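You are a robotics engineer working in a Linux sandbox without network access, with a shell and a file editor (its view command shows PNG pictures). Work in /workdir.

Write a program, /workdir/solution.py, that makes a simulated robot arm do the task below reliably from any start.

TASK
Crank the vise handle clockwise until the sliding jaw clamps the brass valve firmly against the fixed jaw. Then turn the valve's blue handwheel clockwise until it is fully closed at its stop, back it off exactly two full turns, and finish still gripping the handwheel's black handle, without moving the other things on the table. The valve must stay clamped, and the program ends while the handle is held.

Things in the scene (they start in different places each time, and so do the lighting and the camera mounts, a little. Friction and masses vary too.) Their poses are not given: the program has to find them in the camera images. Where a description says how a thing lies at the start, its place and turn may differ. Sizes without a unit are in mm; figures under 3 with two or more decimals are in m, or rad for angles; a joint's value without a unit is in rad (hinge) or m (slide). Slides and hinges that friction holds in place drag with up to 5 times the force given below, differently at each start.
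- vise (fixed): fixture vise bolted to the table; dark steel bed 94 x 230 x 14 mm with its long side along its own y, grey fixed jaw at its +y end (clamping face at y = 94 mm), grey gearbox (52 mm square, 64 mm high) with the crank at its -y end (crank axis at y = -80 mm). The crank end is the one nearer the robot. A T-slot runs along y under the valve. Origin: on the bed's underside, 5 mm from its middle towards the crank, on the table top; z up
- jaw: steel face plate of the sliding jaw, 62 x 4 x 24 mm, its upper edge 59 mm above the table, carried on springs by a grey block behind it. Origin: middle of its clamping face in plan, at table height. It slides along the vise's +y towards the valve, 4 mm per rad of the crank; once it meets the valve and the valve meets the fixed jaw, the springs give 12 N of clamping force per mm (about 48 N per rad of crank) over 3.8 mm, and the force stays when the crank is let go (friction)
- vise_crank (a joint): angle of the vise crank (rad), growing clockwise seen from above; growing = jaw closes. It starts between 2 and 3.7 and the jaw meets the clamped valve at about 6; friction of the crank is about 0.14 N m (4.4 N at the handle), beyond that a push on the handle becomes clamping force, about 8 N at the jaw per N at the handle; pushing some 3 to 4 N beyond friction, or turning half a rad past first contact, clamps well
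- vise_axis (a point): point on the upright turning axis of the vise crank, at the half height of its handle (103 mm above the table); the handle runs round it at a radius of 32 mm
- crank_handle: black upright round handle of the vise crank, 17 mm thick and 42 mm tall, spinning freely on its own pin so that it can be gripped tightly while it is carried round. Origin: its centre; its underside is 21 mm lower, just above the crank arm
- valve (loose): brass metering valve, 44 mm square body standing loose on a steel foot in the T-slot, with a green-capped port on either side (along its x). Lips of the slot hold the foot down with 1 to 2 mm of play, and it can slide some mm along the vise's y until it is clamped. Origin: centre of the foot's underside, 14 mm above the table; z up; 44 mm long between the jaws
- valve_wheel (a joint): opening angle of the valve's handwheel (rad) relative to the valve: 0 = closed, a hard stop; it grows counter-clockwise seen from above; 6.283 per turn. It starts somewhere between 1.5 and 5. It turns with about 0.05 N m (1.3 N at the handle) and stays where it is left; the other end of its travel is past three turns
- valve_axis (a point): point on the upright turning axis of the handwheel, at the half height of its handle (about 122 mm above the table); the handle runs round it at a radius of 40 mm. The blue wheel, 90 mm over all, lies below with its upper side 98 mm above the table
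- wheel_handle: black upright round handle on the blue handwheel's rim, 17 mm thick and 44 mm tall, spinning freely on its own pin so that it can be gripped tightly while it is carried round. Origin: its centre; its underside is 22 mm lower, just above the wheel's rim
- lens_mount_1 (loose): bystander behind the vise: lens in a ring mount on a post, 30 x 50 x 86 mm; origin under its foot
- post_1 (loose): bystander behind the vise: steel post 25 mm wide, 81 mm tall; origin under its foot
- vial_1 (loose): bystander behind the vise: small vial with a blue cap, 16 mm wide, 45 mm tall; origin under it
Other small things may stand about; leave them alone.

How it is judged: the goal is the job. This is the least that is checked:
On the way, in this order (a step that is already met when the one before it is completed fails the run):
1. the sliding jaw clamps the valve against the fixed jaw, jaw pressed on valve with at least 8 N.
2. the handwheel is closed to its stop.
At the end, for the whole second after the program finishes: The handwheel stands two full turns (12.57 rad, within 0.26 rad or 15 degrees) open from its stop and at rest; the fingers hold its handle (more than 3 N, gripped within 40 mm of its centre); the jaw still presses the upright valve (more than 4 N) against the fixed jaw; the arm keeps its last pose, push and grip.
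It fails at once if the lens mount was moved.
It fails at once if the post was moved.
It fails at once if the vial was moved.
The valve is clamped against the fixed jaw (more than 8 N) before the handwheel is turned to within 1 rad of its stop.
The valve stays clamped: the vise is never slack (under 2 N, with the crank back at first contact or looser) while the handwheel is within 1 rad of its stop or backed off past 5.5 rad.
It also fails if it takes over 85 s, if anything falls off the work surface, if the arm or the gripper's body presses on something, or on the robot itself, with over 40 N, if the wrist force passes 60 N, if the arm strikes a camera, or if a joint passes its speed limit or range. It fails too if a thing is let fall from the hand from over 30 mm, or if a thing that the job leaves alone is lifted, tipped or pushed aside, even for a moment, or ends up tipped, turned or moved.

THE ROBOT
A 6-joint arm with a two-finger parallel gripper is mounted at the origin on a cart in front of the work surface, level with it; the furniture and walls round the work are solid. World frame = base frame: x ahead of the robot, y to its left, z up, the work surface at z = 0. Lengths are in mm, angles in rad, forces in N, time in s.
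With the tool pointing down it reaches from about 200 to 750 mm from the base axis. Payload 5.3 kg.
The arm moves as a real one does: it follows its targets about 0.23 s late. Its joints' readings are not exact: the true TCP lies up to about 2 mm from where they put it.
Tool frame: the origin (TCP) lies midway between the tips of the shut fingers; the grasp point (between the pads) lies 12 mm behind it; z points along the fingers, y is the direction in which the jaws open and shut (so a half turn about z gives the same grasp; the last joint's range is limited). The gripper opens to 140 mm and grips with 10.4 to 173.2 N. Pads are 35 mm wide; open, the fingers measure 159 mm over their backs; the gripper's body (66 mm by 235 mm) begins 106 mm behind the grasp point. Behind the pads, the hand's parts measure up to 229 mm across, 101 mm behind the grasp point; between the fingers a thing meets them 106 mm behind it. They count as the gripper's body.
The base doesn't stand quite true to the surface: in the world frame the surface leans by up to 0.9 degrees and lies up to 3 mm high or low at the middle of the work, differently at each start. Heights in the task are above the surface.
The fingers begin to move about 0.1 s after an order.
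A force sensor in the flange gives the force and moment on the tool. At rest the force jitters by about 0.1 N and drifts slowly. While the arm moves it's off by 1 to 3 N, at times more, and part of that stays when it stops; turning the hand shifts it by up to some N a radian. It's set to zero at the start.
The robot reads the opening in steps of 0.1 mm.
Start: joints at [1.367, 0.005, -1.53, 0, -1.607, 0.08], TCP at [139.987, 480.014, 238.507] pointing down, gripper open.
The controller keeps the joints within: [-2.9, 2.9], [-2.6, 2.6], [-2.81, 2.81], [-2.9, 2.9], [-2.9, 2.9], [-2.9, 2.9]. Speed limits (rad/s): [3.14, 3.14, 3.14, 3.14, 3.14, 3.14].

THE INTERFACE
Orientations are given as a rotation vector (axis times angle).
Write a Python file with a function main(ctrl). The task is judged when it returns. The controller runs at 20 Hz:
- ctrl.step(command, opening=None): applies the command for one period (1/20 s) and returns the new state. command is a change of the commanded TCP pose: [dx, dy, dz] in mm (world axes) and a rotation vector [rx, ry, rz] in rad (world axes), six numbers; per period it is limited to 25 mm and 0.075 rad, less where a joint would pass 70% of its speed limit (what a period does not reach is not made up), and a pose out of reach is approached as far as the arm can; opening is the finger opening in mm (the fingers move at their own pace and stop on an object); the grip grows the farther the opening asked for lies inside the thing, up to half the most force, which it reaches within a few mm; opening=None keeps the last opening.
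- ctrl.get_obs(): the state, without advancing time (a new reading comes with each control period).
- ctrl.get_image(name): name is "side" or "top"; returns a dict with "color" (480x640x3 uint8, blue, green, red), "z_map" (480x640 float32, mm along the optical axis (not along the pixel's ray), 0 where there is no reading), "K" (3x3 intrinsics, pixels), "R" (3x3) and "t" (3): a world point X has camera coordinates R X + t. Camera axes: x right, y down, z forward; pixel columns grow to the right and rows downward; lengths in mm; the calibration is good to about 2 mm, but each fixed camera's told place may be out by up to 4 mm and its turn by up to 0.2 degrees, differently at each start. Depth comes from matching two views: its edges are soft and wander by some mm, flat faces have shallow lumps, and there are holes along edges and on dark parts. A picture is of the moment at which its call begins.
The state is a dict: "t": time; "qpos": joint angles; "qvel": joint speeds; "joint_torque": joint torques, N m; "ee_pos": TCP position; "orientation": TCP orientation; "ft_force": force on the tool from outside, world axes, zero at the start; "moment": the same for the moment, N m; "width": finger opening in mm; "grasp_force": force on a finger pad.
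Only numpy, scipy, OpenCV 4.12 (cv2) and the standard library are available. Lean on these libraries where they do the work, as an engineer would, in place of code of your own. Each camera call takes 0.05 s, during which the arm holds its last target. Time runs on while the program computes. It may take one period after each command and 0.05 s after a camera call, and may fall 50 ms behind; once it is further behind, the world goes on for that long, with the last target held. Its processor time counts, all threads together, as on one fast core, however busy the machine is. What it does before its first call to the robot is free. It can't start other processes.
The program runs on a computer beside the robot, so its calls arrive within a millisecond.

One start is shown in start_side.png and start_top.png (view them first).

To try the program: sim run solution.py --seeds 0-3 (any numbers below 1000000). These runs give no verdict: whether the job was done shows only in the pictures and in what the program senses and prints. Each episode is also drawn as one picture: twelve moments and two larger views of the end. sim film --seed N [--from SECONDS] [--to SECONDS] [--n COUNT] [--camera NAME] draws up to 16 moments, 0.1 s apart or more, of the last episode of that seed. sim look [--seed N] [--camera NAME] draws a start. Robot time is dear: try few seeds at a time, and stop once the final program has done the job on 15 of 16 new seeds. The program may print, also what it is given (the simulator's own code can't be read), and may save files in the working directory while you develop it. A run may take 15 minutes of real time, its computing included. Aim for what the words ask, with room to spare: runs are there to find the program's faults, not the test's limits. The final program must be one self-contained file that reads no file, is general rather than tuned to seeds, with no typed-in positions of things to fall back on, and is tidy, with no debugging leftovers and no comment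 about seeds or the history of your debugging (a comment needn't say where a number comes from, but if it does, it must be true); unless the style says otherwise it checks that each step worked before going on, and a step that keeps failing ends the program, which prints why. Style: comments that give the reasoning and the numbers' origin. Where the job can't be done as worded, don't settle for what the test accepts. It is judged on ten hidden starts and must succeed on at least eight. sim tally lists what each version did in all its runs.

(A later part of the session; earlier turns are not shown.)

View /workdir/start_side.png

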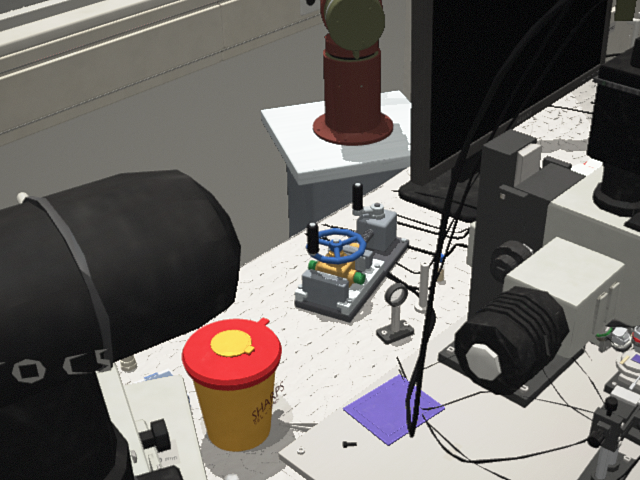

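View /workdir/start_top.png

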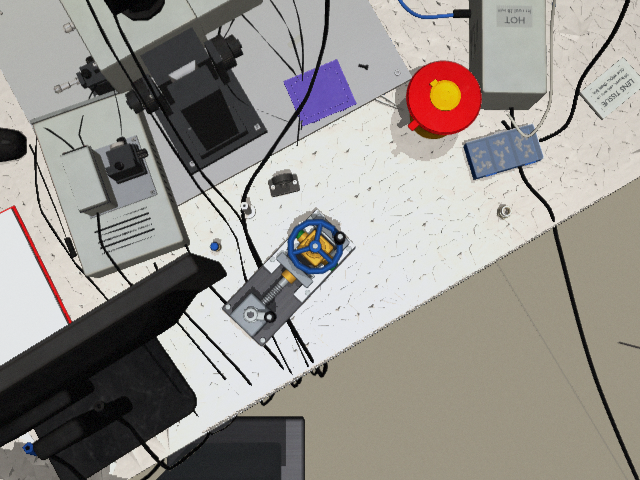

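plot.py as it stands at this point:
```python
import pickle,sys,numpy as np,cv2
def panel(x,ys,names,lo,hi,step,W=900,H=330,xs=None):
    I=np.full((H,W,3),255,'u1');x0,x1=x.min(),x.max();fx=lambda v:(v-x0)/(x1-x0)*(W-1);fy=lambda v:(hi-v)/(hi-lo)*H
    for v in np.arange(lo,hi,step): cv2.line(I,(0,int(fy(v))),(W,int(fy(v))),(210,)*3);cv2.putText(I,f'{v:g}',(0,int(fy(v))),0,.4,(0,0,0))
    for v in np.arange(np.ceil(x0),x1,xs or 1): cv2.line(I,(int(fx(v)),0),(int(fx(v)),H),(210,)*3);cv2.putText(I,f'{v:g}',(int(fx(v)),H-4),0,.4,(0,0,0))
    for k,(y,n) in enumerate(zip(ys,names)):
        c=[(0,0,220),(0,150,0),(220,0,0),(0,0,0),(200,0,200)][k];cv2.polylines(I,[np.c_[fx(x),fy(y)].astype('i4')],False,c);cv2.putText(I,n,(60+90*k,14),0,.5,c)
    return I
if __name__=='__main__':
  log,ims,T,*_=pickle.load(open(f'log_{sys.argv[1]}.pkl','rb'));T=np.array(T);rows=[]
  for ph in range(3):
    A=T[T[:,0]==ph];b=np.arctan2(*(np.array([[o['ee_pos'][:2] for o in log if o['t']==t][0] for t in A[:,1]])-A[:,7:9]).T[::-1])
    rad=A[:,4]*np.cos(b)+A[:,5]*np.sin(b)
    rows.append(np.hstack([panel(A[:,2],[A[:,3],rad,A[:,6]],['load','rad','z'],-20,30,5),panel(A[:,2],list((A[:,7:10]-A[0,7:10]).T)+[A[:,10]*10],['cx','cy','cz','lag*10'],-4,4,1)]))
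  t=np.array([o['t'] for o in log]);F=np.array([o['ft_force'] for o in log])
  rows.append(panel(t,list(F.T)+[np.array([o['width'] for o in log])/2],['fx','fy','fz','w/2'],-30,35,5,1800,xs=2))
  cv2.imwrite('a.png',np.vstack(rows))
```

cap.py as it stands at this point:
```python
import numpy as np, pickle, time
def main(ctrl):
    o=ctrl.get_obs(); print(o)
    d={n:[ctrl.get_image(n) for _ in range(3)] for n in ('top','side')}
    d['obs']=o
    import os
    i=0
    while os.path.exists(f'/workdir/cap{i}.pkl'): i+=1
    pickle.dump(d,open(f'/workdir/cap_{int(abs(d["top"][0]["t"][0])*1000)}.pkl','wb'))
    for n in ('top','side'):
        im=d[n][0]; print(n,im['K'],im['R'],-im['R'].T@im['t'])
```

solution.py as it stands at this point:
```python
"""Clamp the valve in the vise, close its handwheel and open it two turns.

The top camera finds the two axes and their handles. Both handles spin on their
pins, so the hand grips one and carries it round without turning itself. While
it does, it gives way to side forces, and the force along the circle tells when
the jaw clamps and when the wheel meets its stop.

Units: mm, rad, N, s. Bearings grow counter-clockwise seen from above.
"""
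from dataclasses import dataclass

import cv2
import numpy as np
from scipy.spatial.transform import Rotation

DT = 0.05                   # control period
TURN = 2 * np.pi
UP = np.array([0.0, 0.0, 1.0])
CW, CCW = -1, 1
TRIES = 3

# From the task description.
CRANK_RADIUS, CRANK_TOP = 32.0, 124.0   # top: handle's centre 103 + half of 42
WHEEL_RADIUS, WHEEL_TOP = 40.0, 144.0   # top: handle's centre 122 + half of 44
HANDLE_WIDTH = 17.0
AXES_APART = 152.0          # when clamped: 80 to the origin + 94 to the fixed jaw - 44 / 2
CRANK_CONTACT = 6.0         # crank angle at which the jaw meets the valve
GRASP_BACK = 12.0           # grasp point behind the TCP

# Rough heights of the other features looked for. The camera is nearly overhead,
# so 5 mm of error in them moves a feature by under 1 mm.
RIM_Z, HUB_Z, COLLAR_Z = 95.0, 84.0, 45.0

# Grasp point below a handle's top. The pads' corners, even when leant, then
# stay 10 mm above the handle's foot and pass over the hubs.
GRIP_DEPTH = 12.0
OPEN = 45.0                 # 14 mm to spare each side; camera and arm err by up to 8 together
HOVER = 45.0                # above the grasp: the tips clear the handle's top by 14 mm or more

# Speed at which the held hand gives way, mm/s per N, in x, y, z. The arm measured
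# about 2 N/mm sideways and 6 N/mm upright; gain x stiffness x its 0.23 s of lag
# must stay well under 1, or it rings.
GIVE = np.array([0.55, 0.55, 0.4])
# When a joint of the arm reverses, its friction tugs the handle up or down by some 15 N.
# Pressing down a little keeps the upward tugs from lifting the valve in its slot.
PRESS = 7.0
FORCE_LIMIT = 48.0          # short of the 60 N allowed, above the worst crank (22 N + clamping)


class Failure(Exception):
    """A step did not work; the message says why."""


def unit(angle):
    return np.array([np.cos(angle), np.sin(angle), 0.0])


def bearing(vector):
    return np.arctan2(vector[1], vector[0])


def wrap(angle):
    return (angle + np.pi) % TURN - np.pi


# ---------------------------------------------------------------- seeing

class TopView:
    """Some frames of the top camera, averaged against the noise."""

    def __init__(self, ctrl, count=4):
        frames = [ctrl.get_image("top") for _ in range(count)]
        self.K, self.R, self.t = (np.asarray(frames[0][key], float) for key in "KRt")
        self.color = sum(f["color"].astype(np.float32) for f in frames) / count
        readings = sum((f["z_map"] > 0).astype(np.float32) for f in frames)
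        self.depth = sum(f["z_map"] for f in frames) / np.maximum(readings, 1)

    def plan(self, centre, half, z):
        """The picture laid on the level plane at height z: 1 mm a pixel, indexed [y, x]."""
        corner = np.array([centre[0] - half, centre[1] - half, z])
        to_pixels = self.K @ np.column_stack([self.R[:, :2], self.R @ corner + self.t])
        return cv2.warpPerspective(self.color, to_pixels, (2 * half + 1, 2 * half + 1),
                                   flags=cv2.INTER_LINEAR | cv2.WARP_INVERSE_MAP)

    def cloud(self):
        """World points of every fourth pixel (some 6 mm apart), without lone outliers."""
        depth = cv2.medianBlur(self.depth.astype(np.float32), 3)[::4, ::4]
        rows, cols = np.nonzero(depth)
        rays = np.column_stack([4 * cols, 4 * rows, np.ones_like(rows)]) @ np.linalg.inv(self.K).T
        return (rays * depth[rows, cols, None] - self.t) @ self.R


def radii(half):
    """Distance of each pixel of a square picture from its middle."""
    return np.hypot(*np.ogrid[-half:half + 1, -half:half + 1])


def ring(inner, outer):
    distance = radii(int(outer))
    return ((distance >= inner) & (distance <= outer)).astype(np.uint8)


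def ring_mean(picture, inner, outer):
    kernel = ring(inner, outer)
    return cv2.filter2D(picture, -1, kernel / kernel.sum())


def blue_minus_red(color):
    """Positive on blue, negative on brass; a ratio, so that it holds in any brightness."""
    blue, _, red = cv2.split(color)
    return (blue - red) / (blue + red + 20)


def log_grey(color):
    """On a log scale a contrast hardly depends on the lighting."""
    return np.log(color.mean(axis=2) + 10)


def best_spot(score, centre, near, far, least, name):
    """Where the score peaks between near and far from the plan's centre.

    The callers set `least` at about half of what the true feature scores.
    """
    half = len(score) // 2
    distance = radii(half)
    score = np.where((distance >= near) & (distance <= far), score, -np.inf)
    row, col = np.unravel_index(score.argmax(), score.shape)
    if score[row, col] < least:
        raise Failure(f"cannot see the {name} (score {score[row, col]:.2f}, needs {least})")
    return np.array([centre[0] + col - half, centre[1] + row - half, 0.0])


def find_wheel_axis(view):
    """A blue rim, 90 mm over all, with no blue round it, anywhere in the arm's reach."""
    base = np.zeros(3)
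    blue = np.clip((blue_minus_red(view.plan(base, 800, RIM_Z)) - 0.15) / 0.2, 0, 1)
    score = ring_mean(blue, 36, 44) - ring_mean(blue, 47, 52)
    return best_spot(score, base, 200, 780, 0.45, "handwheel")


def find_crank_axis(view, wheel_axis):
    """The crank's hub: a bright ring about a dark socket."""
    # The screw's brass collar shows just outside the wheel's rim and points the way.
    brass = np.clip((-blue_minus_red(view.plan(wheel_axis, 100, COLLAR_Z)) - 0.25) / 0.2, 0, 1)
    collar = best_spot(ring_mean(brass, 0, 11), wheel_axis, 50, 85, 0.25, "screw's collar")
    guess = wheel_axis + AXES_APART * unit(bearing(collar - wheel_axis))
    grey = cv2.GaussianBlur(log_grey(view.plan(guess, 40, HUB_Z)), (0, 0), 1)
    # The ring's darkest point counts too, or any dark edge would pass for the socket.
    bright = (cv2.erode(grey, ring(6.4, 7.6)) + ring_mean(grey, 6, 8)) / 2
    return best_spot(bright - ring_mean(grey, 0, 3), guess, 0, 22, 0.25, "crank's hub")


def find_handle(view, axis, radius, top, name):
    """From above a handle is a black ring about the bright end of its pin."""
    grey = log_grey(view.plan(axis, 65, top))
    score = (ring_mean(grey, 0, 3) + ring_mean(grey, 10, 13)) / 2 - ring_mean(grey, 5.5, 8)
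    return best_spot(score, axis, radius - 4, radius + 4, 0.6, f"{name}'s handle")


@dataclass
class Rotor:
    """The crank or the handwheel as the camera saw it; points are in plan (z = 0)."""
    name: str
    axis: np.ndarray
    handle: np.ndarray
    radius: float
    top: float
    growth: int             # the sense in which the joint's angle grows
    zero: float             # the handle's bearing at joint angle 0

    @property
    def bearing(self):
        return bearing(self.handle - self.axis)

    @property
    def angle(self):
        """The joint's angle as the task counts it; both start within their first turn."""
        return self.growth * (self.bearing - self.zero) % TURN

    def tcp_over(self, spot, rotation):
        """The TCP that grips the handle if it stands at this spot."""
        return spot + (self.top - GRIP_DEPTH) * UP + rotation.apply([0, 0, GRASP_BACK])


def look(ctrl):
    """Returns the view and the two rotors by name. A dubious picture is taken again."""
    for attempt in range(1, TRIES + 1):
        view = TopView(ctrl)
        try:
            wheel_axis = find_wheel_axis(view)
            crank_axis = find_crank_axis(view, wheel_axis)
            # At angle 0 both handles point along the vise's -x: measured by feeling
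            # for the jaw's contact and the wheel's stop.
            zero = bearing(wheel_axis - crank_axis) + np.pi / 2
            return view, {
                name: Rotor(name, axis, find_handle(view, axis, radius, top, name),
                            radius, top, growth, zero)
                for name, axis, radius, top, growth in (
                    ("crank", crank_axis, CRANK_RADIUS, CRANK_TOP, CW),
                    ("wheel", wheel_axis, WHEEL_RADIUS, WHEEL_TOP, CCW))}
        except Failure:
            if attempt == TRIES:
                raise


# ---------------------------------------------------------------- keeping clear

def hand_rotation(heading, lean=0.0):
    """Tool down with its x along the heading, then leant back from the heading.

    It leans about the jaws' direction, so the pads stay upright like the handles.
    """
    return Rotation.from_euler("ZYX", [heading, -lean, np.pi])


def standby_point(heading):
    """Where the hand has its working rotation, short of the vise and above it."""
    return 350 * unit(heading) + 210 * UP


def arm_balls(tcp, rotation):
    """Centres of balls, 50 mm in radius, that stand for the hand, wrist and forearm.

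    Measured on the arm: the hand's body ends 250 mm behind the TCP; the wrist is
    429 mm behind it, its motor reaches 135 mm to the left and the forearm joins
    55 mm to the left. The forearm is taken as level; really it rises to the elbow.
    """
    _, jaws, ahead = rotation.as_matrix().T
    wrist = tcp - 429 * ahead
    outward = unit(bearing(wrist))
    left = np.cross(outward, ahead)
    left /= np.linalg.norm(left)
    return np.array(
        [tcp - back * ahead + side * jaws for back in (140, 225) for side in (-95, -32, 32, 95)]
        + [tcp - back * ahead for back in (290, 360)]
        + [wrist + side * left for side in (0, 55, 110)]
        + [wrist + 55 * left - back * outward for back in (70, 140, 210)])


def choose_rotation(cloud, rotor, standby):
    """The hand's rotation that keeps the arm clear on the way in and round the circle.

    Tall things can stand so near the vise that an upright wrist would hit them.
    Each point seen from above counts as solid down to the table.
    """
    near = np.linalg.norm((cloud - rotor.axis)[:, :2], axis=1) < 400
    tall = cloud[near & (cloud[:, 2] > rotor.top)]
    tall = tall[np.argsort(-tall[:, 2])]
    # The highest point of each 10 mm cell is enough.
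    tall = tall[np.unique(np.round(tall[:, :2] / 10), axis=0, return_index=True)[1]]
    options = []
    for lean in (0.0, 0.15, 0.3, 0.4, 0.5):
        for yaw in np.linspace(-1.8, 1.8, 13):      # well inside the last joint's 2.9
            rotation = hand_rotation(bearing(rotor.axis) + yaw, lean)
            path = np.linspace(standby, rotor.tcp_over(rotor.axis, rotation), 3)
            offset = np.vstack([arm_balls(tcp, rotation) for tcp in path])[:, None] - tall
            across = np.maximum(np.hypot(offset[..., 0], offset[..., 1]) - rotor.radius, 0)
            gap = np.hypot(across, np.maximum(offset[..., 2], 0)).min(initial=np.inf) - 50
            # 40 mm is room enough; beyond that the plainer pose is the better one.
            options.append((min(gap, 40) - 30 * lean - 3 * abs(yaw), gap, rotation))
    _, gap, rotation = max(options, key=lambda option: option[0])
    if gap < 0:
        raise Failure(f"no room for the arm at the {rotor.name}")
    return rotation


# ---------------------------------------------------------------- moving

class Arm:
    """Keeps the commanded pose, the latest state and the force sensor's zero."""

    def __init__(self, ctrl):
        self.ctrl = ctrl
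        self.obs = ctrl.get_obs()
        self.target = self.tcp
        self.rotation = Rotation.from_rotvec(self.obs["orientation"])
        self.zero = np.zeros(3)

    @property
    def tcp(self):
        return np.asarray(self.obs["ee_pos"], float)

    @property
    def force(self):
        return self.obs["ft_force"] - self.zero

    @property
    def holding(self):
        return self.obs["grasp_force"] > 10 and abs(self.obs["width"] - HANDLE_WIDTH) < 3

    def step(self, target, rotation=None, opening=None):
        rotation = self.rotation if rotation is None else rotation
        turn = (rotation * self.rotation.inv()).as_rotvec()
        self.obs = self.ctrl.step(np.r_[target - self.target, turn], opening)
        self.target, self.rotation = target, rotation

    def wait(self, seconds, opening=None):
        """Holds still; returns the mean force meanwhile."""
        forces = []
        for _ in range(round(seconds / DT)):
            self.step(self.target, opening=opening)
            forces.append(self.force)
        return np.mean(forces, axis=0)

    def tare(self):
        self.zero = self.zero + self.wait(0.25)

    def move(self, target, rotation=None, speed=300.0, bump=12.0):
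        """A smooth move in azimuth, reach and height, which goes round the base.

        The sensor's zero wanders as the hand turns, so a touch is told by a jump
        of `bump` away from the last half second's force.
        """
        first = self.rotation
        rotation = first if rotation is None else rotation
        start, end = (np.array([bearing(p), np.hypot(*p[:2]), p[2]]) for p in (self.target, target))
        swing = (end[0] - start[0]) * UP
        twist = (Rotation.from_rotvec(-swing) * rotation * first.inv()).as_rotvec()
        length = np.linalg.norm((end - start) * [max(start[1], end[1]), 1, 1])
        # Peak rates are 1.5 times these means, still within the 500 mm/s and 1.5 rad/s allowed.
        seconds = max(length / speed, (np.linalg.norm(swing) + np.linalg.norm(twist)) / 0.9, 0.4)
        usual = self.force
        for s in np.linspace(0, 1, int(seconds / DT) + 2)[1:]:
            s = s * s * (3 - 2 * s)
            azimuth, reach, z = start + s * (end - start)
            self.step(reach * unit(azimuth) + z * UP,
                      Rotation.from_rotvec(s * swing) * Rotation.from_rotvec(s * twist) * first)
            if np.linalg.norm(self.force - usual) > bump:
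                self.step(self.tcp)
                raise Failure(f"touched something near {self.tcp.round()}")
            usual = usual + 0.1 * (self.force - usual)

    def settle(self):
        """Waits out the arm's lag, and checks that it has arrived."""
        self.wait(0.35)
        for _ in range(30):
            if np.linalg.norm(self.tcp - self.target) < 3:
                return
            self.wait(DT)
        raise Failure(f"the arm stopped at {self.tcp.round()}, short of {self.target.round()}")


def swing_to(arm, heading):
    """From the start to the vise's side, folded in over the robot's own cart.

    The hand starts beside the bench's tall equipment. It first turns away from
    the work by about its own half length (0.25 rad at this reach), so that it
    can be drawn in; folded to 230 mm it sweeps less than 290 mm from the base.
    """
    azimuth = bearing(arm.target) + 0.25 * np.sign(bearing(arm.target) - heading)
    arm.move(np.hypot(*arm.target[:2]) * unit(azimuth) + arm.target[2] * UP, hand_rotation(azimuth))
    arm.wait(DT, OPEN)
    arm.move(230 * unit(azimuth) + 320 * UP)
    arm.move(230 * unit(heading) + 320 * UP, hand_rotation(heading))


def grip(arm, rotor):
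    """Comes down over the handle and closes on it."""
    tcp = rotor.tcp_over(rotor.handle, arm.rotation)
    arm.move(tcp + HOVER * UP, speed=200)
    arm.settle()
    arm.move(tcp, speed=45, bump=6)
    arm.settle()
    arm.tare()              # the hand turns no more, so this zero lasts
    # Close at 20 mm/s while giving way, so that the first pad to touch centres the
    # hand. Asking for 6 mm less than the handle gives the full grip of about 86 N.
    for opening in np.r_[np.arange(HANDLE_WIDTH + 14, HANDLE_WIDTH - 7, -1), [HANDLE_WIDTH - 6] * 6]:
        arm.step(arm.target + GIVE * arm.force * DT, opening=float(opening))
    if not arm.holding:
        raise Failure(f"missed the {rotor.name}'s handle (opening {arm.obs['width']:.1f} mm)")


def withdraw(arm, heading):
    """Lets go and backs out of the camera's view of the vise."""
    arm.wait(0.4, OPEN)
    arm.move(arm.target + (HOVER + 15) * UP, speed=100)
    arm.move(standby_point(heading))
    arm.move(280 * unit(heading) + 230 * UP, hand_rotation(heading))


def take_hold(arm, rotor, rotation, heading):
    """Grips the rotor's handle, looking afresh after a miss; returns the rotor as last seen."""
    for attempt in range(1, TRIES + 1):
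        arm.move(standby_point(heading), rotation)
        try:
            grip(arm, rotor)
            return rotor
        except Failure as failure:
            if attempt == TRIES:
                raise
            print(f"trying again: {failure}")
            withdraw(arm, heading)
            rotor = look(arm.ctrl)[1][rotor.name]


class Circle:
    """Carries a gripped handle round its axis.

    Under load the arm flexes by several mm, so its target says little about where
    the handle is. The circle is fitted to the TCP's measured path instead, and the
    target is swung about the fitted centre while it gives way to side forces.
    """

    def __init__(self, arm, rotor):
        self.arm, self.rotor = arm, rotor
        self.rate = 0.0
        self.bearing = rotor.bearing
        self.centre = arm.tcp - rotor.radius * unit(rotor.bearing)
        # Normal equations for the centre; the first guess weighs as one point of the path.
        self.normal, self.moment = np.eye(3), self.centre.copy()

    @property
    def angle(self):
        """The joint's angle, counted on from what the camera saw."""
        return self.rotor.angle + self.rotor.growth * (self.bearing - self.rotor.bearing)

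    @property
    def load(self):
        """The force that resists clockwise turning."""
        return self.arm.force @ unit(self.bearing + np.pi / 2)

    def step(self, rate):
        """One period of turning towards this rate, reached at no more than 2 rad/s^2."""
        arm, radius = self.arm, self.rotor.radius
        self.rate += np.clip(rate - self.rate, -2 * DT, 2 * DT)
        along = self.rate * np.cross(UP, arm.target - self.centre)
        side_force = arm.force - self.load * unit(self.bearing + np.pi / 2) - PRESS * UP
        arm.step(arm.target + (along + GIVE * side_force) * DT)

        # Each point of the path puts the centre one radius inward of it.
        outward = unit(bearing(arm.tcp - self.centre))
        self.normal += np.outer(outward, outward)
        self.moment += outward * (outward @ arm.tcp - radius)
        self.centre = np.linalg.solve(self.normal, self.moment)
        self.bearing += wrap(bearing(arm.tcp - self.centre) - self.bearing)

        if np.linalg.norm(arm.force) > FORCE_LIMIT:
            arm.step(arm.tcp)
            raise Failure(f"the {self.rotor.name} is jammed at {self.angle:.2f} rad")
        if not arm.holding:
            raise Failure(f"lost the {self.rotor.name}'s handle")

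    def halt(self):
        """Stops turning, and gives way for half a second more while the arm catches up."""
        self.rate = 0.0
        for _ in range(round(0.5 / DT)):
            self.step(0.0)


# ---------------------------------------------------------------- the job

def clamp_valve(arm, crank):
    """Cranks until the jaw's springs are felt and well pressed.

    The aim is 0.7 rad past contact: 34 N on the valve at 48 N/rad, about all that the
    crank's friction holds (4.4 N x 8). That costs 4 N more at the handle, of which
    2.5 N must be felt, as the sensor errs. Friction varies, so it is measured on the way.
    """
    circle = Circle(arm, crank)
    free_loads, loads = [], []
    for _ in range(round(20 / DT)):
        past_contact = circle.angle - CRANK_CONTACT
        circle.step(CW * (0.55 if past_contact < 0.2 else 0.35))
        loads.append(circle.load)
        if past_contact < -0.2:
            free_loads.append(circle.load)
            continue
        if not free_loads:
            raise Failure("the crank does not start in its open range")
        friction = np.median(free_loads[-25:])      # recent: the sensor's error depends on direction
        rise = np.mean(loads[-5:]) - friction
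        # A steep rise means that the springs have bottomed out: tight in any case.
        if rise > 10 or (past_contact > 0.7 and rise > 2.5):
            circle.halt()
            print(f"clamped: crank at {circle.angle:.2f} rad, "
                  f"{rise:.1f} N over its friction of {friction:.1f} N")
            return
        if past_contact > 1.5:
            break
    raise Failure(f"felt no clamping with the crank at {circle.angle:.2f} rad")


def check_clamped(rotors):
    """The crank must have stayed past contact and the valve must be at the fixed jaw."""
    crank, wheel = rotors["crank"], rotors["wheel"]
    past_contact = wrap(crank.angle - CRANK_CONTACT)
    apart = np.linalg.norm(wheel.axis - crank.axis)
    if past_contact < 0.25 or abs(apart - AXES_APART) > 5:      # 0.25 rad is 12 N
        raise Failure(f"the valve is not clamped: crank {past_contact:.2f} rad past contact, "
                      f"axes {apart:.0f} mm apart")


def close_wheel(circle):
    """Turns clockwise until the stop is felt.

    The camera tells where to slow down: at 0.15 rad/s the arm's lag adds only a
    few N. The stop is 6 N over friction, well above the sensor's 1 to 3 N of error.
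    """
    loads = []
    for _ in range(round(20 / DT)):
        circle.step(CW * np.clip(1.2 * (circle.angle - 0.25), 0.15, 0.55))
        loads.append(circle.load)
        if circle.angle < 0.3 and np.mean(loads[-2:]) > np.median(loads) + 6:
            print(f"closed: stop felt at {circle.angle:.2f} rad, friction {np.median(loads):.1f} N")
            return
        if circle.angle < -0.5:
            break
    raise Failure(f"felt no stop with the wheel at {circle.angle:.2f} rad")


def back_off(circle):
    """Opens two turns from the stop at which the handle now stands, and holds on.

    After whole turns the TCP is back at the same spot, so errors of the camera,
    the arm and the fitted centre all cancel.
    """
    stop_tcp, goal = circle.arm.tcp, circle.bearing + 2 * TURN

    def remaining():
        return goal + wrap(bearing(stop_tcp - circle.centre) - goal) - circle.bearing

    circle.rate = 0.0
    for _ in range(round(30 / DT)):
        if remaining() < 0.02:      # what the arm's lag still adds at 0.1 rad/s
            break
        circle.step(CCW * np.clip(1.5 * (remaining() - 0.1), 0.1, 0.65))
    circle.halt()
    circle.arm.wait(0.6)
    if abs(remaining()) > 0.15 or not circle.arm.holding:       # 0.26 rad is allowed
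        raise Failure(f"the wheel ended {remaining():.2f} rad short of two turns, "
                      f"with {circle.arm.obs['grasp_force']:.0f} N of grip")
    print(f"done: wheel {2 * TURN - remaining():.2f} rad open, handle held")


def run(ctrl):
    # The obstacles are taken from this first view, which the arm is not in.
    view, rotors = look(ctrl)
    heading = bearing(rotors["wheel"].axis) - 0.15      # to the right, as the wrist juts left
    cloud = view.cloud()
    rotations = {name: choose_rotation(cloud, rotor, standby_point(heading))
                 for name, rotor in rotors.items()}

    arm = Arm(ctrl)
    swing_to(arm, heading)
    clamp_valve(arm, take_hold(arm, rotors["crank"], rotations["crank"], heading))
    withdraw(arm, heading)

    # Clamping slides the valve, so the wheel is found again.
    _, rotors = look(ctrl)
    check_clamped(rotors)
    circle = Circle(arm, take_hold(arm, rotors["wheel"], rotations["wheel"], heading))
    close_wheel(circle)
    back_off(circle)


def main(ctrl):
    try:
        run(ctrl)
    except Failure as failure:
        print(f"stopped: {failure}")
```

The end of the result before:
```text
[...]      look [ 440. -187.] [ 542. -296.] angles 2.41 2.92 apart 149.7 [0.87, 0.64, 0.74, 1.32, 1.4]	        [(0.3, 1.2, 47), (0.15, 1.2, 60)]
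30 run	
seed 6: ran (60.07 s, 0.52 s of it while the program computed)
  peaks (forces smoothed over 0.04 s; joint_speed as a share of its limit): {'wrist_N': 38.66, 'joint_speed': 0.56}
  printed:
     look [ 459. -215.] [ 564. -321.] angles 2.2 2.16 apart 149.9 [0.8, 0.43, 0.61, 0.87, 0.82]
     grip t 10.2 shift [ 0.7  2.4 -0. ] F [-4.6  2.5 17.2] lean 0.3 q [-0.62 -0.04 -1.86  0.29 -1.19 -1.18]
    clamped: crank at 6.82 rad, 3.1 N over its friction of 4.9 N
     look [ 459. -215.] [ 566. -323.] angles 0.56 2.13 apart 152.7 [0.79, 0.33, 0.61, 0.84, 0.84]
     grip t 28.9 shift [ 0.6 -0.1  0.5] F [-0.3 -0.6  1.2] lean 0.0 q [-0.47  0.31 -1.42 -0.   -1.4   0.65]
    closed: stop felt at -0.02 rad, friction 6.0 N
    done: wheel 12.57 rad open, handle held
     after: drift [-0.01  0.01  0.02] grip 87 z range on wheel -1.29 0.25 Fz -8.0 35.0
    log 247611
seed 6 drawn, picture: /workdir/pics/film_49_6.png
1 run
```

```bash
cd /workdir; python3 plot.py 247611; rm cap_*.pkl; sed -i 's/; print(o)//; /print(n,im/d; /for n in (.top.,.side.):$/d' cap.py; sim run cap.py --seeds 35,33,24,17,15,20,21,6 | grep -v -e peaks; cat > t3.py <<'E'
import pickle,glob,numpy as np,cv2
import solution as S
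from solution import *
class C:
    def __init__(s,d): s.d=d;s.i=0
    def get_image(s,n): s.i+=1;return s.d[n][s.i%3]
bs=S.best_spot;L=[]
def b(score,centre,near,far,least,name):
    p=bs(score,centre,near,far,least,name);h=len(score)//2;at=(int(round(p[0]-centre[0]+h)),int(round(p[1]-centre[1]+h)))
    d=radii(h);s=np.where((d>=near)&(d<=far),score,-9).astype('f4');v=s[at[::-1]];cv2.circle(s,at,{'handwheel':20,"screw's collar":22}.get(name,7),-9,-1);L.append(f'{v:.2f}/{s.max():.2f}');return p
S.best_spot=b;out=[]
for f in sorted(glob.glob('cap_*.pkl')):
    v,r=look(C(pickle.load(open(f,'rb'))));print(f,L);L.clear();m=(r['crank'].axis+r['wheel'].axis)/2
    out.append(cv2.resize(v.plan(m,130,90),None,fx=1.8,fy=1.8).clip(0,255).astype('u1'))
cv2.imwrite('b.png',np.vstack([np.hstack(out[:4]),np.hstack(out[4:8])]))
E
python3 t3.py
```

View /workdir/a.png

View /workdir/b.png

```text
seed 35: ran (1.6 s)
seed 33: ran (1.6 s)
seed 24: ran (1.6 s)
seed 17: ran (1.6 s)
seed 15: ran (1.6 s)
seed 20: ran (1.6 s)
seed 21: ran (1.6 s)
seed 6: ran (1.6 s)
8 run
cap_208390.pkl ['0.90/0.19', '0.65/0.01', '0.32/0.16', '1.38/0.50', '1.45/0.39']
cap_211309.pkl ['0.86/0.18', '0.33/0.00', '0.70/0.14', '1.34/0.45', '1.31/0.45']
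cap_212163.pkl ['0.64/0.14', '0.64/0.01', '0.64/0.13', '0.83/0.29', '0.82/0.30']
cap_214596.pkl ['0.78/0.17', '0.44/0.00', '0.52/0.14', '0.82/0.47', '0.78/0.24']
cap_234028.pkl ['0.50/0.11', '0.49/0.00', '0.51/0.17', '0.72/0.20', '0.73/0.28']
cap_235846.pkl ['0.83/0.18', '0.65/0.02', '0.67/0.19', '1.21/0.27', '0.70/0.25']
cap_247611.pkl ['0.80/0.16', '0.43/0.00', '0.61/0.13', '0.87/0.28', '0.82/0.30']
cap_249799.pkl ['0.82/0.18', '0.57/0.00', '0.47/0.12', '0.74/0.47', '0.92/0.26']
```

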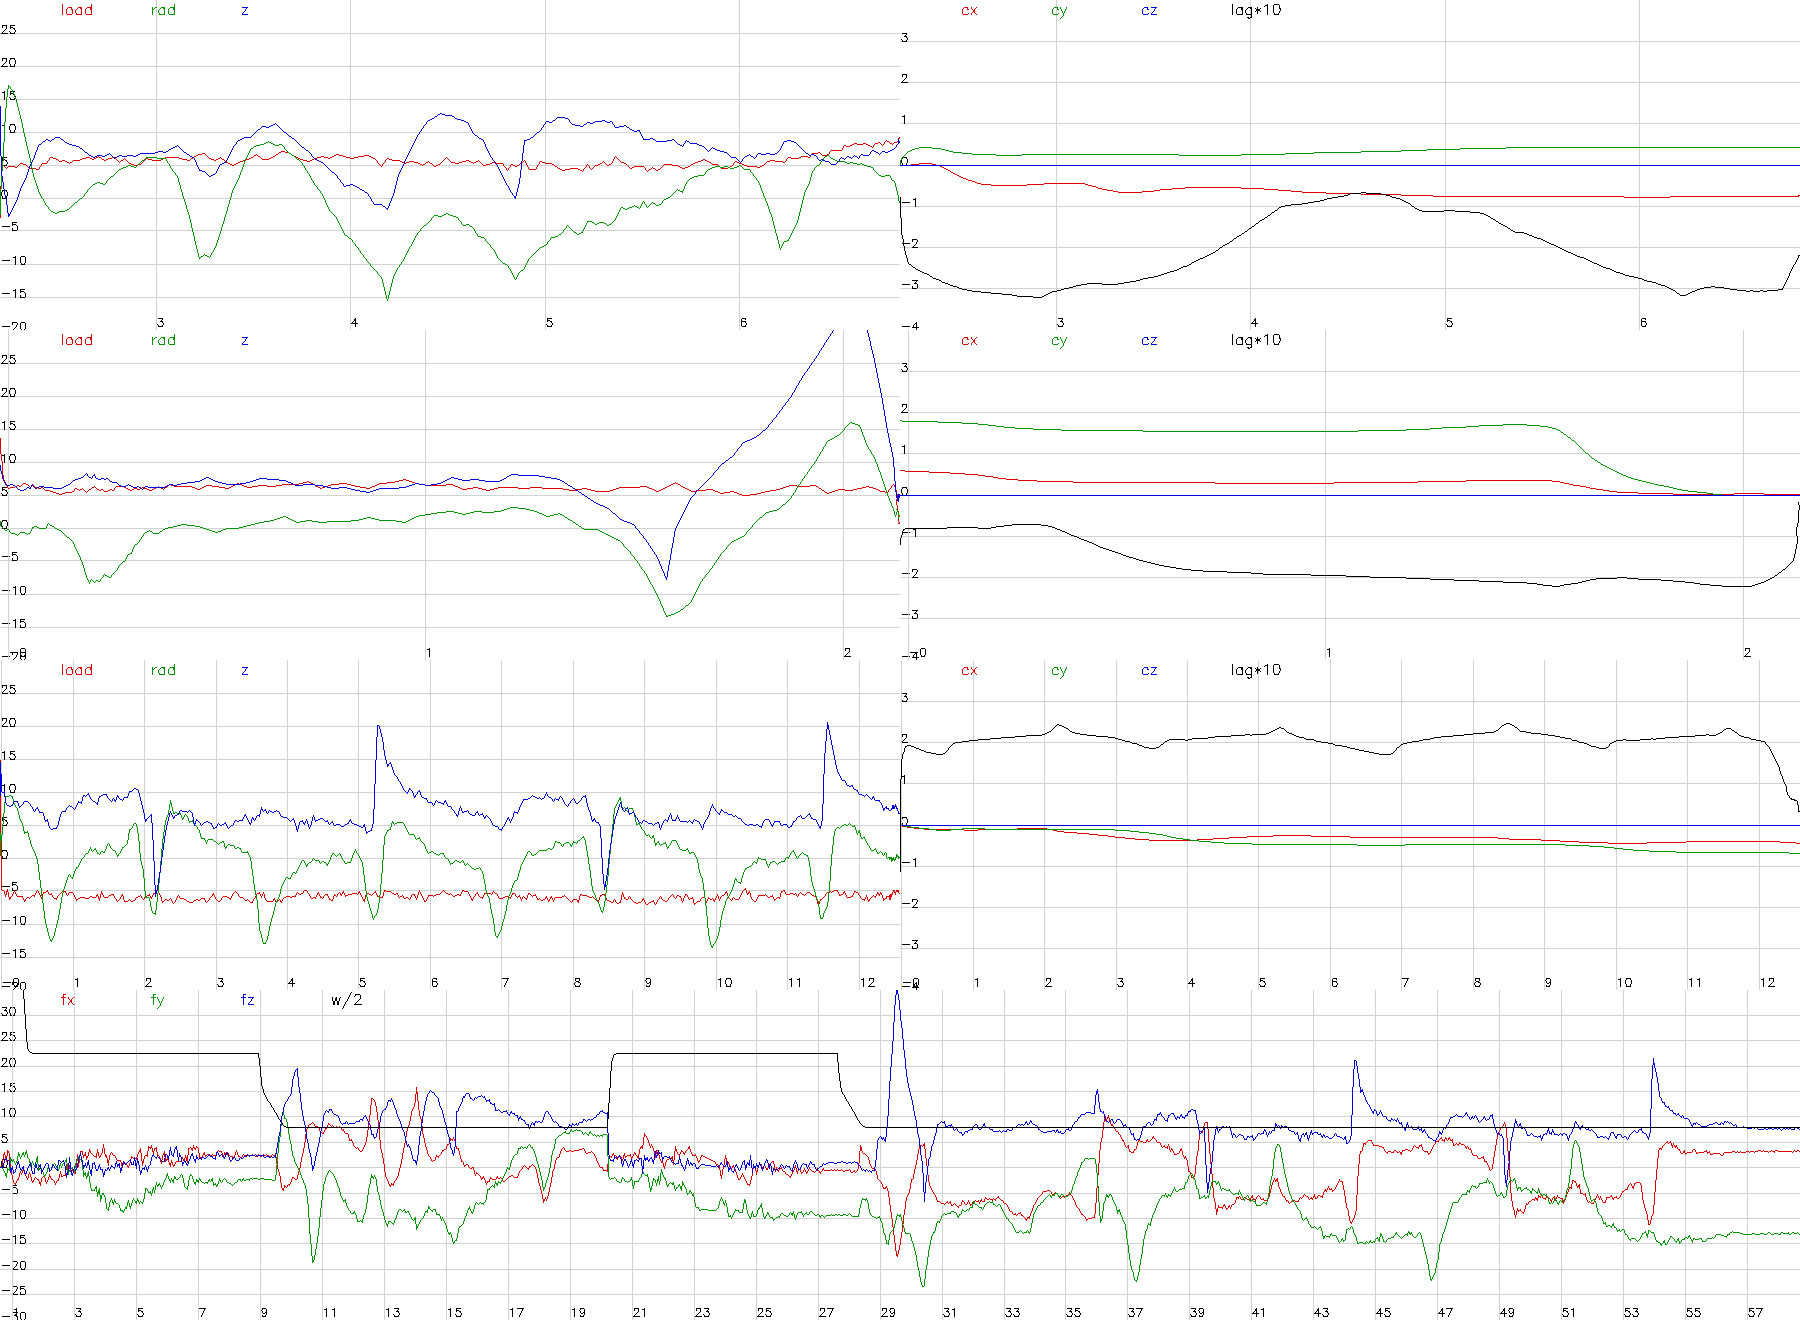

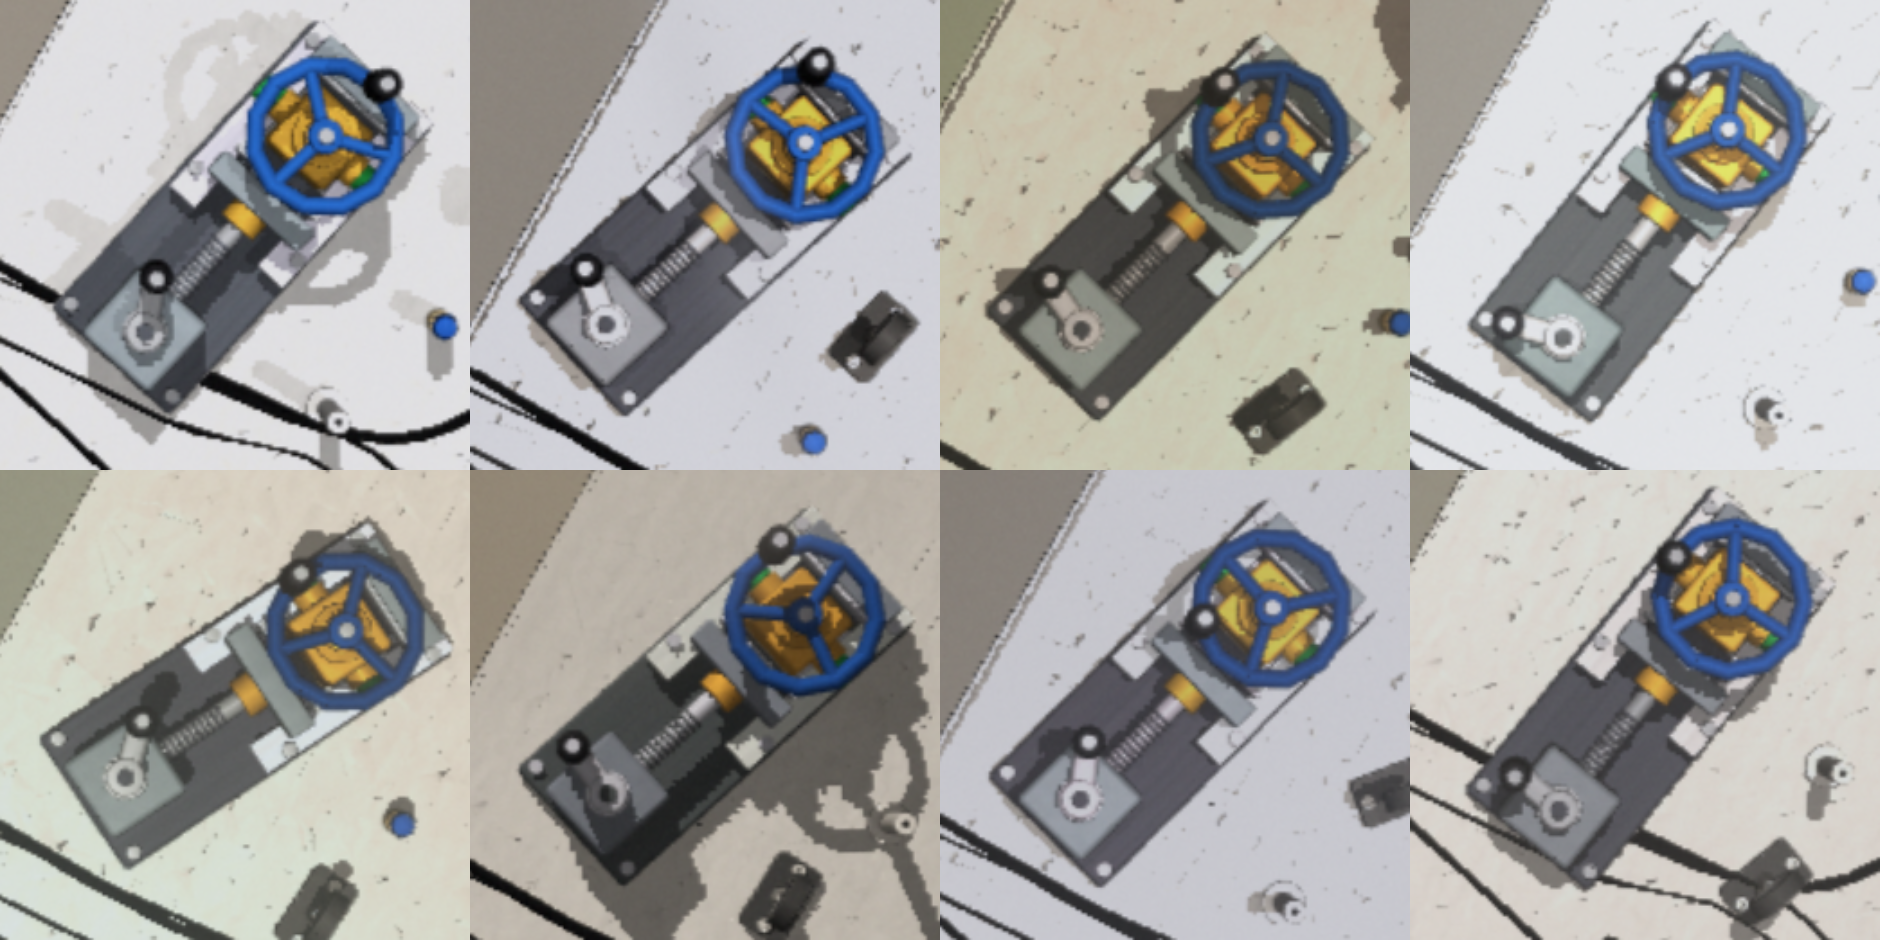

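```bash
cd /workdir; python3 - <<'E'
s=open('solution.py').read()
def rep(a,b):
    global s
    assert a in s,a
    s=s.replace(a,b)
rep("RIM_Z)) - 0.15) / 0.2","RIM_Z)) - 0.1) / 0.15")
rep("780, 0.45,","780, 0.35,")
rep("COLLAR_Z)) - 0.25) / 0.2","COLLAR_Z)) - 0.2) / 0.15")
rep("50, 85, 0.25,","50, 85, 0.2,")
rep("0, 22, 0.25,","0, 22, 0.2,")
rep("radius + 4, 0.6,","radius + 4, 0.45,")
rep("The callers set `least` at about half of what the true feature scores.","The callers set `least` at about a third of what the true feature scores in good\n    light, which leaves room for haze and shadows.")
rep('''        """One period of turning towards this rate, reached at no more than 2 rad/s^2."""
        arm, radius = self.arm, self.rotor.radius
        self.rate += np.clip(rate - self.rate, -2 * DT, 2 * DT)
        along = self.rate * np.cross(UP, arm.target - self.centre)
        side_force = arm.force - self.load * unit(self.bearing + np.pi / 2) - PRESS * UP
''','''        """One period of turning at up to this rate."""
        arm, radius = self.arm, self.rotor.radius
        side_force = arm.force - self.load * unit(self.bearing + np.pi / 2) - PRESS * UP
        # Side force builds up while a joint of the arm sticks, most of all from rest.
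        # So speed is gathered gently (0.5 rad/s^2) and shed above 10 N, to let it give way.
        rate *= np.clip(1.5 - np.linalg.norm(side_force) / 20, 0.3, 1)
        self.rate = np.sign(rate) * min(abs(rate), abs(self.rate) + 0.5 * DT)
        along = self.rate * np.cross(UP, arm.target - self.centre)
''')
rep("""        self.rate = 0.0
        for _ in range(round(0.5 / DT)):""","""        for _ in range(round(0.5 / DT)):""")
rep("    circle.rate = 0.0\n","")
open('solution.py','w').write(s)
E
python3 t3.py; cat solution.py wrap.txt > dev.py; sim run dev.py --seeds 6,33
```

```text
cap_208390.pkl ['0.92/0.19', '0.68/0.03', '0.32/0.16', '1.40/0.50', '1.45/0.39']
cap_211309.pkl ['0.90/0.19', '0.59/0.00', '0.70/0.14', '1.34/0.45', '1.31/0.45']
cap_212163.pkl ['0.79/0.17', '0.69/0.02', '0.64/0.13', '0.83/0.29', '0.82/0.30']
cap_214596.pkl ['0.85/0.18', '0.64/0.01', '0.52/0.14', '0.82/0.47', '0.78/0.24']
cap_234028.pkl ['0.77/0.16', '0.63/0.00', '0.51/0.17', '0.72/0.20', '0.73/0.28']
cap_235846.pkl ['0.88/0.19', '0.69/0.03', '0.67/0.19', '1.21/0.27', '0.70/0.25']
cap_247611.pkl ['0.88/0.17', '0.62/0.00', '0.61/0.13', '0.87/0.28', '0.82/0.30']
cap_249799.pkl ['0.87/0.19', '0.65/0.01', '0.48/0.12', '0.75/0.47', '0.92/0.26']
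seed 6: ran (62.76 s, 0.51 s of it while the program computed)
  peaks (forces smoothed over 0.04 s; joint_speed as a share of its limit): {'wrist_N': 37.62, 'joint_speed': 0.56}
  printed:
     look [ 459. -215.] [ 564. -321.] angles 2.2 2.16 apart 149.9 [0.88, 0.62, 0.61, 0.87, 0.82]
     grip t 10.2 shift [ 0.7  2.4 -0. ] F [-4.6  2.5 17.2] lean 0.3 q [-0.62 -0.04 -1.86  0.29 -1.19 -1.18]
    clamped: crank at 6.81 rad, 4.1 N over its friction of 4.9 N
     look [ 458. -215.] [ 566. -323.] angles 0.54 2.13 apart 152.7 [0.87, 0.56, 0.62, 0.84, 0.84]
     grip t 29.5 shift [0.6 0.  0.5] F [ 0.7 -0.1 -0.4] lean 0.0 q [-0.47  0.31 -1.42 -0.   -1.4   0.65]
    closed: stop felt at -0.03 rad, friction 5.4 N
    done: wheel 12.57 rad open, handle held
     after: drift [-0.02  0.   -0.02] grip 87 z range on wheel -1.43 0.26 Fz -10.0 35.0
    log 247611
seed 33: ran (70.44 s, 0.49 s of it while the program computed)
  peaks (forces smoothed over 0.04 s; joint_speed as a share of its limit): {'wrist_N': 24.21, 'joint_speed': 0.49}
  printed:
     look [ 476. -156.] [ 576. -264.] angles 2.12 4.77 apart 147.0 [0.92, 0.68, 0.32, 1.4, 1.44]
     grip t 11.2 shift [0.3 0.3 0.3] F [ 0.3 -1.8  2.9] lean 0.3 q [-0.51  0.21 -1.59  0.27 -1.47 -2.04]
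    clamped: crank at 6.78 rad, 3.2 N over its friction of 5.8 N
     look [ 476. -154.] [ 579. -267.] angles 0.52 4.78 apart 152.9 [0.92, 0.66, 0.46, 1.35, 1.42]
     grip t 33.0 shift [ 0.5 -0.5  0.3] F [ 3.1 -4.4  9.3] lean 0.15 q [-0.48  0.42 -1.27  0.14 -1.4  -1.27]
    closed: stop felt at -0.01 rad, friction 2.4 N
    done: wheel 12.57 rad open, handle held
     after: drift [-0.01  0.02 -0.01] grip 87 z range on wheel -0.75 0.94 Fz -9.0 24.0
    log 208390
seed 6 drawn, picture: /workdir/pics/film_59_6.png
seed 33 drawn, picture: /workdir/pics/film_59_33.png
2 run
```

```bash
cd /workdir; python3 - <<'E'
import pickle,numpy as np
np.set_printoptions(suppress=True,linewidth=200)
log=pickle.load(open('log_247611.pkl','rb'))[0]
C=np.cumsum([o['cmd'][:3] for o in log],0)+[139.87,479.78,238.05]
for o,c in zip(log,C):
    if 29.2<o['t']<31.8: print(round(o['t'],2),o['ft_force'].round(1),(c-o['ee_pos']).round(1),o['ee_pos'].round(1),(o['qvel']*1000).round(),o['joint_torque'].round(1))
E
```

```text
29.21 [-0.1 -8.9 -0.1] [-0.1  0.4 -0.6] [ 527.5 -314.   120.5] [ 2.  1.  1.  1. -1.  1.] [  7.4 -22.5  18.2  -2.2   3.1   0.8]
29.26 [-0.3 -8.9 -0.2] [-0.1  0.4 -0.6] [ 527.6 -314.   120.5] [ 1.  0.  1.  2. -1. -1.] [  7.5 -22.2  18.4  -2.1   3.    0.8]
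29.31 [-0.5 -9.1 -0.1] [-0.1  0.4 -0.6] [ 527.6 -314.   120.5] [-1.  2. -1. -1. -3. -2.] [  7.6 -21.8  18.6  -1.9   2.8   0.8]
29.36 [-0.3 -8.8 -0.1] [-0.1  0.4 -0.7] [ 527.6 -314.   120.5] [ 0.  1.  0. -3. -1.  2.] [  7.7 -21.4  18.8  -1.7   2.7   0.9]
29.41 [-0.5 -9.2 -0.1] [-0.   0.4 -0.7] [ 527.6 -314.   120.5] [ 0.  0. -1. -0. -0. -2.] [  7.7 -21.   19.1  -1.5   2.5   0.9]
29.46 [-0.6 -9.2  0. ] [-0.   0.4 -0.7] [ 527.6 -314.   120.5] [ 3.  0.  0. -0. -2. 18.] [  7.8 -20.5  19.4  -1.4   2.4   0.8]
29.51 [-1.5 -9.1  1. ] [ 0.   0.4 -0.8] [ 527.6 -314.   120.5] [-2.  4.  2.  0. -2. -0.] [  7.9 -22.1  19.7  -1.2   2.3   0.7]
29.56 [-1.9 -8.6  5.6] [ 0.1  0.5 -0.9] [ 527.6 -314.   120.4] [ 2. -1. -2. -0.  2.  0.] [  8.1 -20.8  19.8  -1.    2.2   0.7]
29.61 [-1.9 -8.9  6. ] [ 0.1  0.7 -0.8] [ 527.6 -314.   120.3] [ 1.  1.  2. -1. -1. -0.] [  8.2 -20.4  19.7  -0.9   2.1   0.7]
29.66 [-2.2 -9.3  6.1] [ 0.1  0.9 -0.9] [ 527.6 -313.9  120.4] [-1.  0. -1. -0.  2. -2.] [  8.5 -20.4  19.3  -0.9   2.2   0.8]
29.71 [-2.5 -9.9  6.4] [ 0.1  1.1 -0.9] [ 527.6 -314.   120.4] [-0.  1.  1. -3.  1.  0.] [  8.8 -20.7  18.8  -0.9   2.4   0.8]
29.76 [ -2.5 -10.4   6.2] [ 0.2  1.4 -0.9] [ 527.6 -313.9  120.4] [ 1. -2.  1. -1.  0.  0.] [  9.2 -21.2  18.2  -0.9   2.4   0.9]
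29.81 [ -3.4 -11.1   6.5] [ 0.2  1.7 -1. ] [ 527.6 -313.9  120.4] [ 3. -1.  1. -2.  1. 18.] [  9.8 -21.9  17.6  -0.9   2.6   0.7]
29.86 [ -4.2 -11.8   6.6] [ 0.2  2.1 -1. ] [ 527.6 -313.9  120.4] [ 3. -1.  0. -2. -1.  5.] [ 10.5 -22.7  16.8  -0.9   2.7   0.8]
29.91 [ -4.9 -12.4   6.9] [ 0.3  2.4 -1. ] [ 527.6 -313.8  120.4] [ 1. -2. -2.  0. -0. 10.] [ 11.3 -23.6  15.9  -0.9   2.7   0.8]
29.96 [ -5.6 -13.6   7.1] [ 0.3  2.9 -1. ] [ 527.7 -313.7  120.4] [ 3.  1. -1.  0. -0. 10.] [ 12.3 -24.7  14.9  -0.9   2.9   0.8]
30.01 [ -6.1 -13.3   8.3] [ 0.4  3.3 -1. ] [ 527.7 -313.6  120.4] [ 9. -2. -6. -2.  3.  8.] [ 12.6 -26.   14.9  -0.9   3.    0.8]
30.06 [ -6.4 -13.4  12.4] [ 0.4  3.7 -0.9] [ 527.8 -313.4  120.3] [11. -1. -1.  1. -1. 11.] [ 12.5 -27.5  13.8  -0.9   3.1   0.8]
30.11 [ -7.9 -12.8  15.7] [ 0.5  4.  -0.8] [ 527.8 -313.1  120.2] [11. -2. -4. -0. -1. 14.] [ 12.7 -29.2  12.9  -0.9   3.2   0.8]
30.16 [ -9.4 -12.7  19.8] [ 0.5  4.3 -0.5] [ 527.9 -312.7  120.2] [14. -0. -3.  2.  1. 16.] [ 13.  -31.   12.   -0.9   3.2   0.8]
30.21 [-11.4 -12.   23.2] [ 0.5  4.7 -0.2] [ 528.  -312.3  120.1] [13. -2. -3. -2. -3. 20.] [ 13.3 -33.1  11.1  -0.9   3.3   0.8]
30.26 [-13.2 -11.9  27.5] [0.4 4.9 0.2] [ 528.2 -311.8  120. ] [17. -1. -3. -1. -1. 19.] [ 13.7 -35.5  10.2  -0.9   3.3   0.8]
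30.31 [-15.2 -11.9  31.1] [0.1 4.9 0.6] [ 528.3 -311.3  120. ] [17. -0. -4.  1. -2. 19.] [ 13.9 -38.3   9.4  -0.9   3.1   0.8]
30.36 [-16.9 -11.1  35.5] [-0.3  4.8  1.2] [ 528.5 -310.8  119.9] [16.  1. -6. -1. -3. 18.] [ 13.9 -41.2   8.5  -0.9   3.    0.8]
30.41 [-16.5 -10.8  33.5] [-0.7  4.7  1.7] [ 528.6 -310.3  119.9] [ 17. -11. -10.   2.   3.  18.] [ 13.8 -39.7   8.9  -0.9   2.7   0.8]
30.46 [-12.9 -10.4  30.6] [-1.   4.6  2.2] [ 528.7 -309.8  119.9] [ 16.  -9. -10.   0.   2.  14.] [ 13.2 -41.9   9.2  -0.9   2.3   0.8]
30.51 [-10.3 -12.   26.5] [-1.3  4.5  2.6] [ 528.9 -309.2  120. ] [ 15. -12. -13.   1.   3.  14.] [ 12.6 -43.8   9.4  -0.9   1.8   0.8]
30.56 [ -7.1 -13.4  23.2] [-1.4  4.5  2.9] [ 529.  -308.8  120.1] [ 17.  -6. -10.  -0.  -1.  11.] [ 12.1 -45.8   9.5  -0.9   1.3   0.8]
30.61 [ -4.6 -13.8  18.8] [-1.4  4.4  3.2] [ 529.1 -308.2  120.1] [ 14.  -9. -11.   2.   2.  12.] [ 11.6 -47.8   9.7  -0.9   0.8   0.8]
30.66 [ -2.2 -14.5  16.1] [-1.3  4.4  3.4] [ 529.2 -307.7  120.1] [14. -6. -8. -0.  0. 12.] [ 11.5 -49.3  10.   -0.9   0.2   0.8]
30.71 [ -0.9 -14.5  14.3] [-1.1  4.4  3.6] [ 529.3 -307.3  120.1] [16. -6. -8.  0.  3. 15.] [ 11.4 -50.5  10.4  -0.9  -0.2   0.8]
30.76 [ -0.4 -15.6  13.2] [-0.9  4.5  3.7] [ 529.5 -306.8  120.2] [15. -4. -6.  1.  0. 16.] [ 11.4 -51.4  10.8  -0.9  -0.7   0.8]
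30.81 [ -0.1 -15.5  12. ] [-0.7  4.6  3.8] [ 529.7 -306.4  120.2] [18. -3. -2. -3. -2. 18.] [ 11.4 -52.   11.1  -0.9  -1.    0.8]
30.86 [ -0.6 -15.1  11.6] [-0.5  4.7  3.9] [ 529.9 -305.9  120.2] [17. -5. -1. -1. -2. 18.] [ 11.5 -52.4  11.6  -0.9  -1.4   0.8]
30.91 [ -2.  -14.6  12.2] [-0.3  4.9  3.9] [ 530.2 -305.4  120.2] [17.  1. -1. -1. -2. 20.] [ 11.6 -52.5  12.2  -0.9  -1.6   0.8]
30.96 [ -3.5 -14.2  12.7] [-0.1  5.1  4. ] [ 530.4 -304.9  120.2] [21.  1. -1.  1. -1. 21.] [ 11.7 -52.2  12.9  -0.9  -1.9   0.8]
31.01 [ -4.8 -13.8  13.4] [0.1 5.2 4.2] [ 530.7 -304.3  120.2] [21. -1. -0. -2. -2. 20.] [ 11.8 -51.7  13.7  -0.9  -2.1   0.8]
31.06 [ -5.7 -13.1  14.2] [0.3 5.4 4.3] [ 531.  -303.7  120.2] [23.  2. -2. -2.  2. 25.] [ 11.8 -51.4  14.5  -0.9  -2.4   0.8]
31.11 [ -6.2 -12.5  13.7] [0.4 5.6 4.4] [ 531.4 -303.   120.2] [28. -1. -1. -2. -1. 25.] [ 11.8 -51.1  15.3  -0.9  -2.6   0.8]
31.16 [ -6.  -12.6  13.7] [0.5 5.8 4.5] [ 531.8 -302.3  120.2] [27. -0. -0. -0.  0. 28.] [ 11.8 -50.9  16.1  -0.9  -2.8   0.8]
31.21 [ -6.5 -12.5  13.8] [0.7 5.9 4.7] [ 532.2 -301.5  120.2] [29.  0. -1. -0.  2. 29.] [ 11.7 -50.6  16.9  -0.9  -3.    0.8]
31.26 [ -5.9 -13.2  12.6] [0.9 6.1 4.8] [ 532.7 -300.7  120.2] [33. -2. -0.  1.  1. 30.] [ 11.7 -50.3  17.7  -0.9  -3.2   0.8]
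31.31 [ -4.9 -13.4  12.5] [1.2 6.2 4.9] [ 533.2 -299.9  120.2] [31.  0.  0. -1. -2. 32.] [ 11.7 -49.8  18.7  -0.9  -3.4   0.8]
31.36 [ -3.1 -14.5  10.8] [1.4 6.2 5. ] [ 533.7 -299.   120.2] [34.  2. -1.  1.  2. 36.] [ 11.9 -48.9  20.   -0.9  -3.7   0.8]
31.41 [ -1.3 -16.    9.4] [1.7 6.1 5.1] [ 534.3 -298.1  120.2] [35.  2. -1.  2. -0. 35.] [ 12.  -47.6  21.5  -0.9  -4.    0.8]
31.46 [ -0.2 -17.1   8. ] [2.1 6.  5.1] [ 534.8 -297.2  120.2] [35.  2. -0.  2.  1. 35.] [ 12.2 -45.7  23.4  -0.9  -4.2   0.8]
31.51 [  1.  -19.3   5.8] [2.5 5.9 5.1] [ 535.3 -296.4  120.2] [35. -0. -0. -3. -1. 35.] [ 12.5 -43.2  25.7  -0.9  -4.5   0.8]
31.56 [  2.4 -20.6   3.2] [3.1 5.6 5.1] [ 535.9 -295.4  120.2] [35.  1. -1. -1.  1. 35.] [ 12.9 -39.9  28.6  -0.9  -4.7   0.8]
31.61 [  3.4 -21.7   2. ] [3.6 5.3 5. ] [ 536.3 -294.6  120.2] [34.  0.  1. -2.  2. 35.] [ 13.4 -35.9  31.9  -0.9  -5.    0.8]
31.66 [  4.5 -22.   -0.3] [4.2 4.8 4.9] [ 536.8 -293.7  120.1] [30.  1.  6.  1. -3. 34.] [ 13.7 -31.2  34.3  -0.9  -5.3   0.8]
31.71 [  5.2 -23.4  -7.9] [4.4 4.4 4.6] [ 537.5 -293.   120.3] [29.  3.  9. -0. -2. 33.] [ 14.  -26.   36.8  -0.9  -5.5   0.8]
31.76 [  3.8 -23.4  -9.7] [4.5 3.7 4.2] [ 538.1 -292.3  120.4] [27. 16. 15.  1. -2. 31.] [ 14.2 -26.2  38.4  -0.9  -5.7   0.8]
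```

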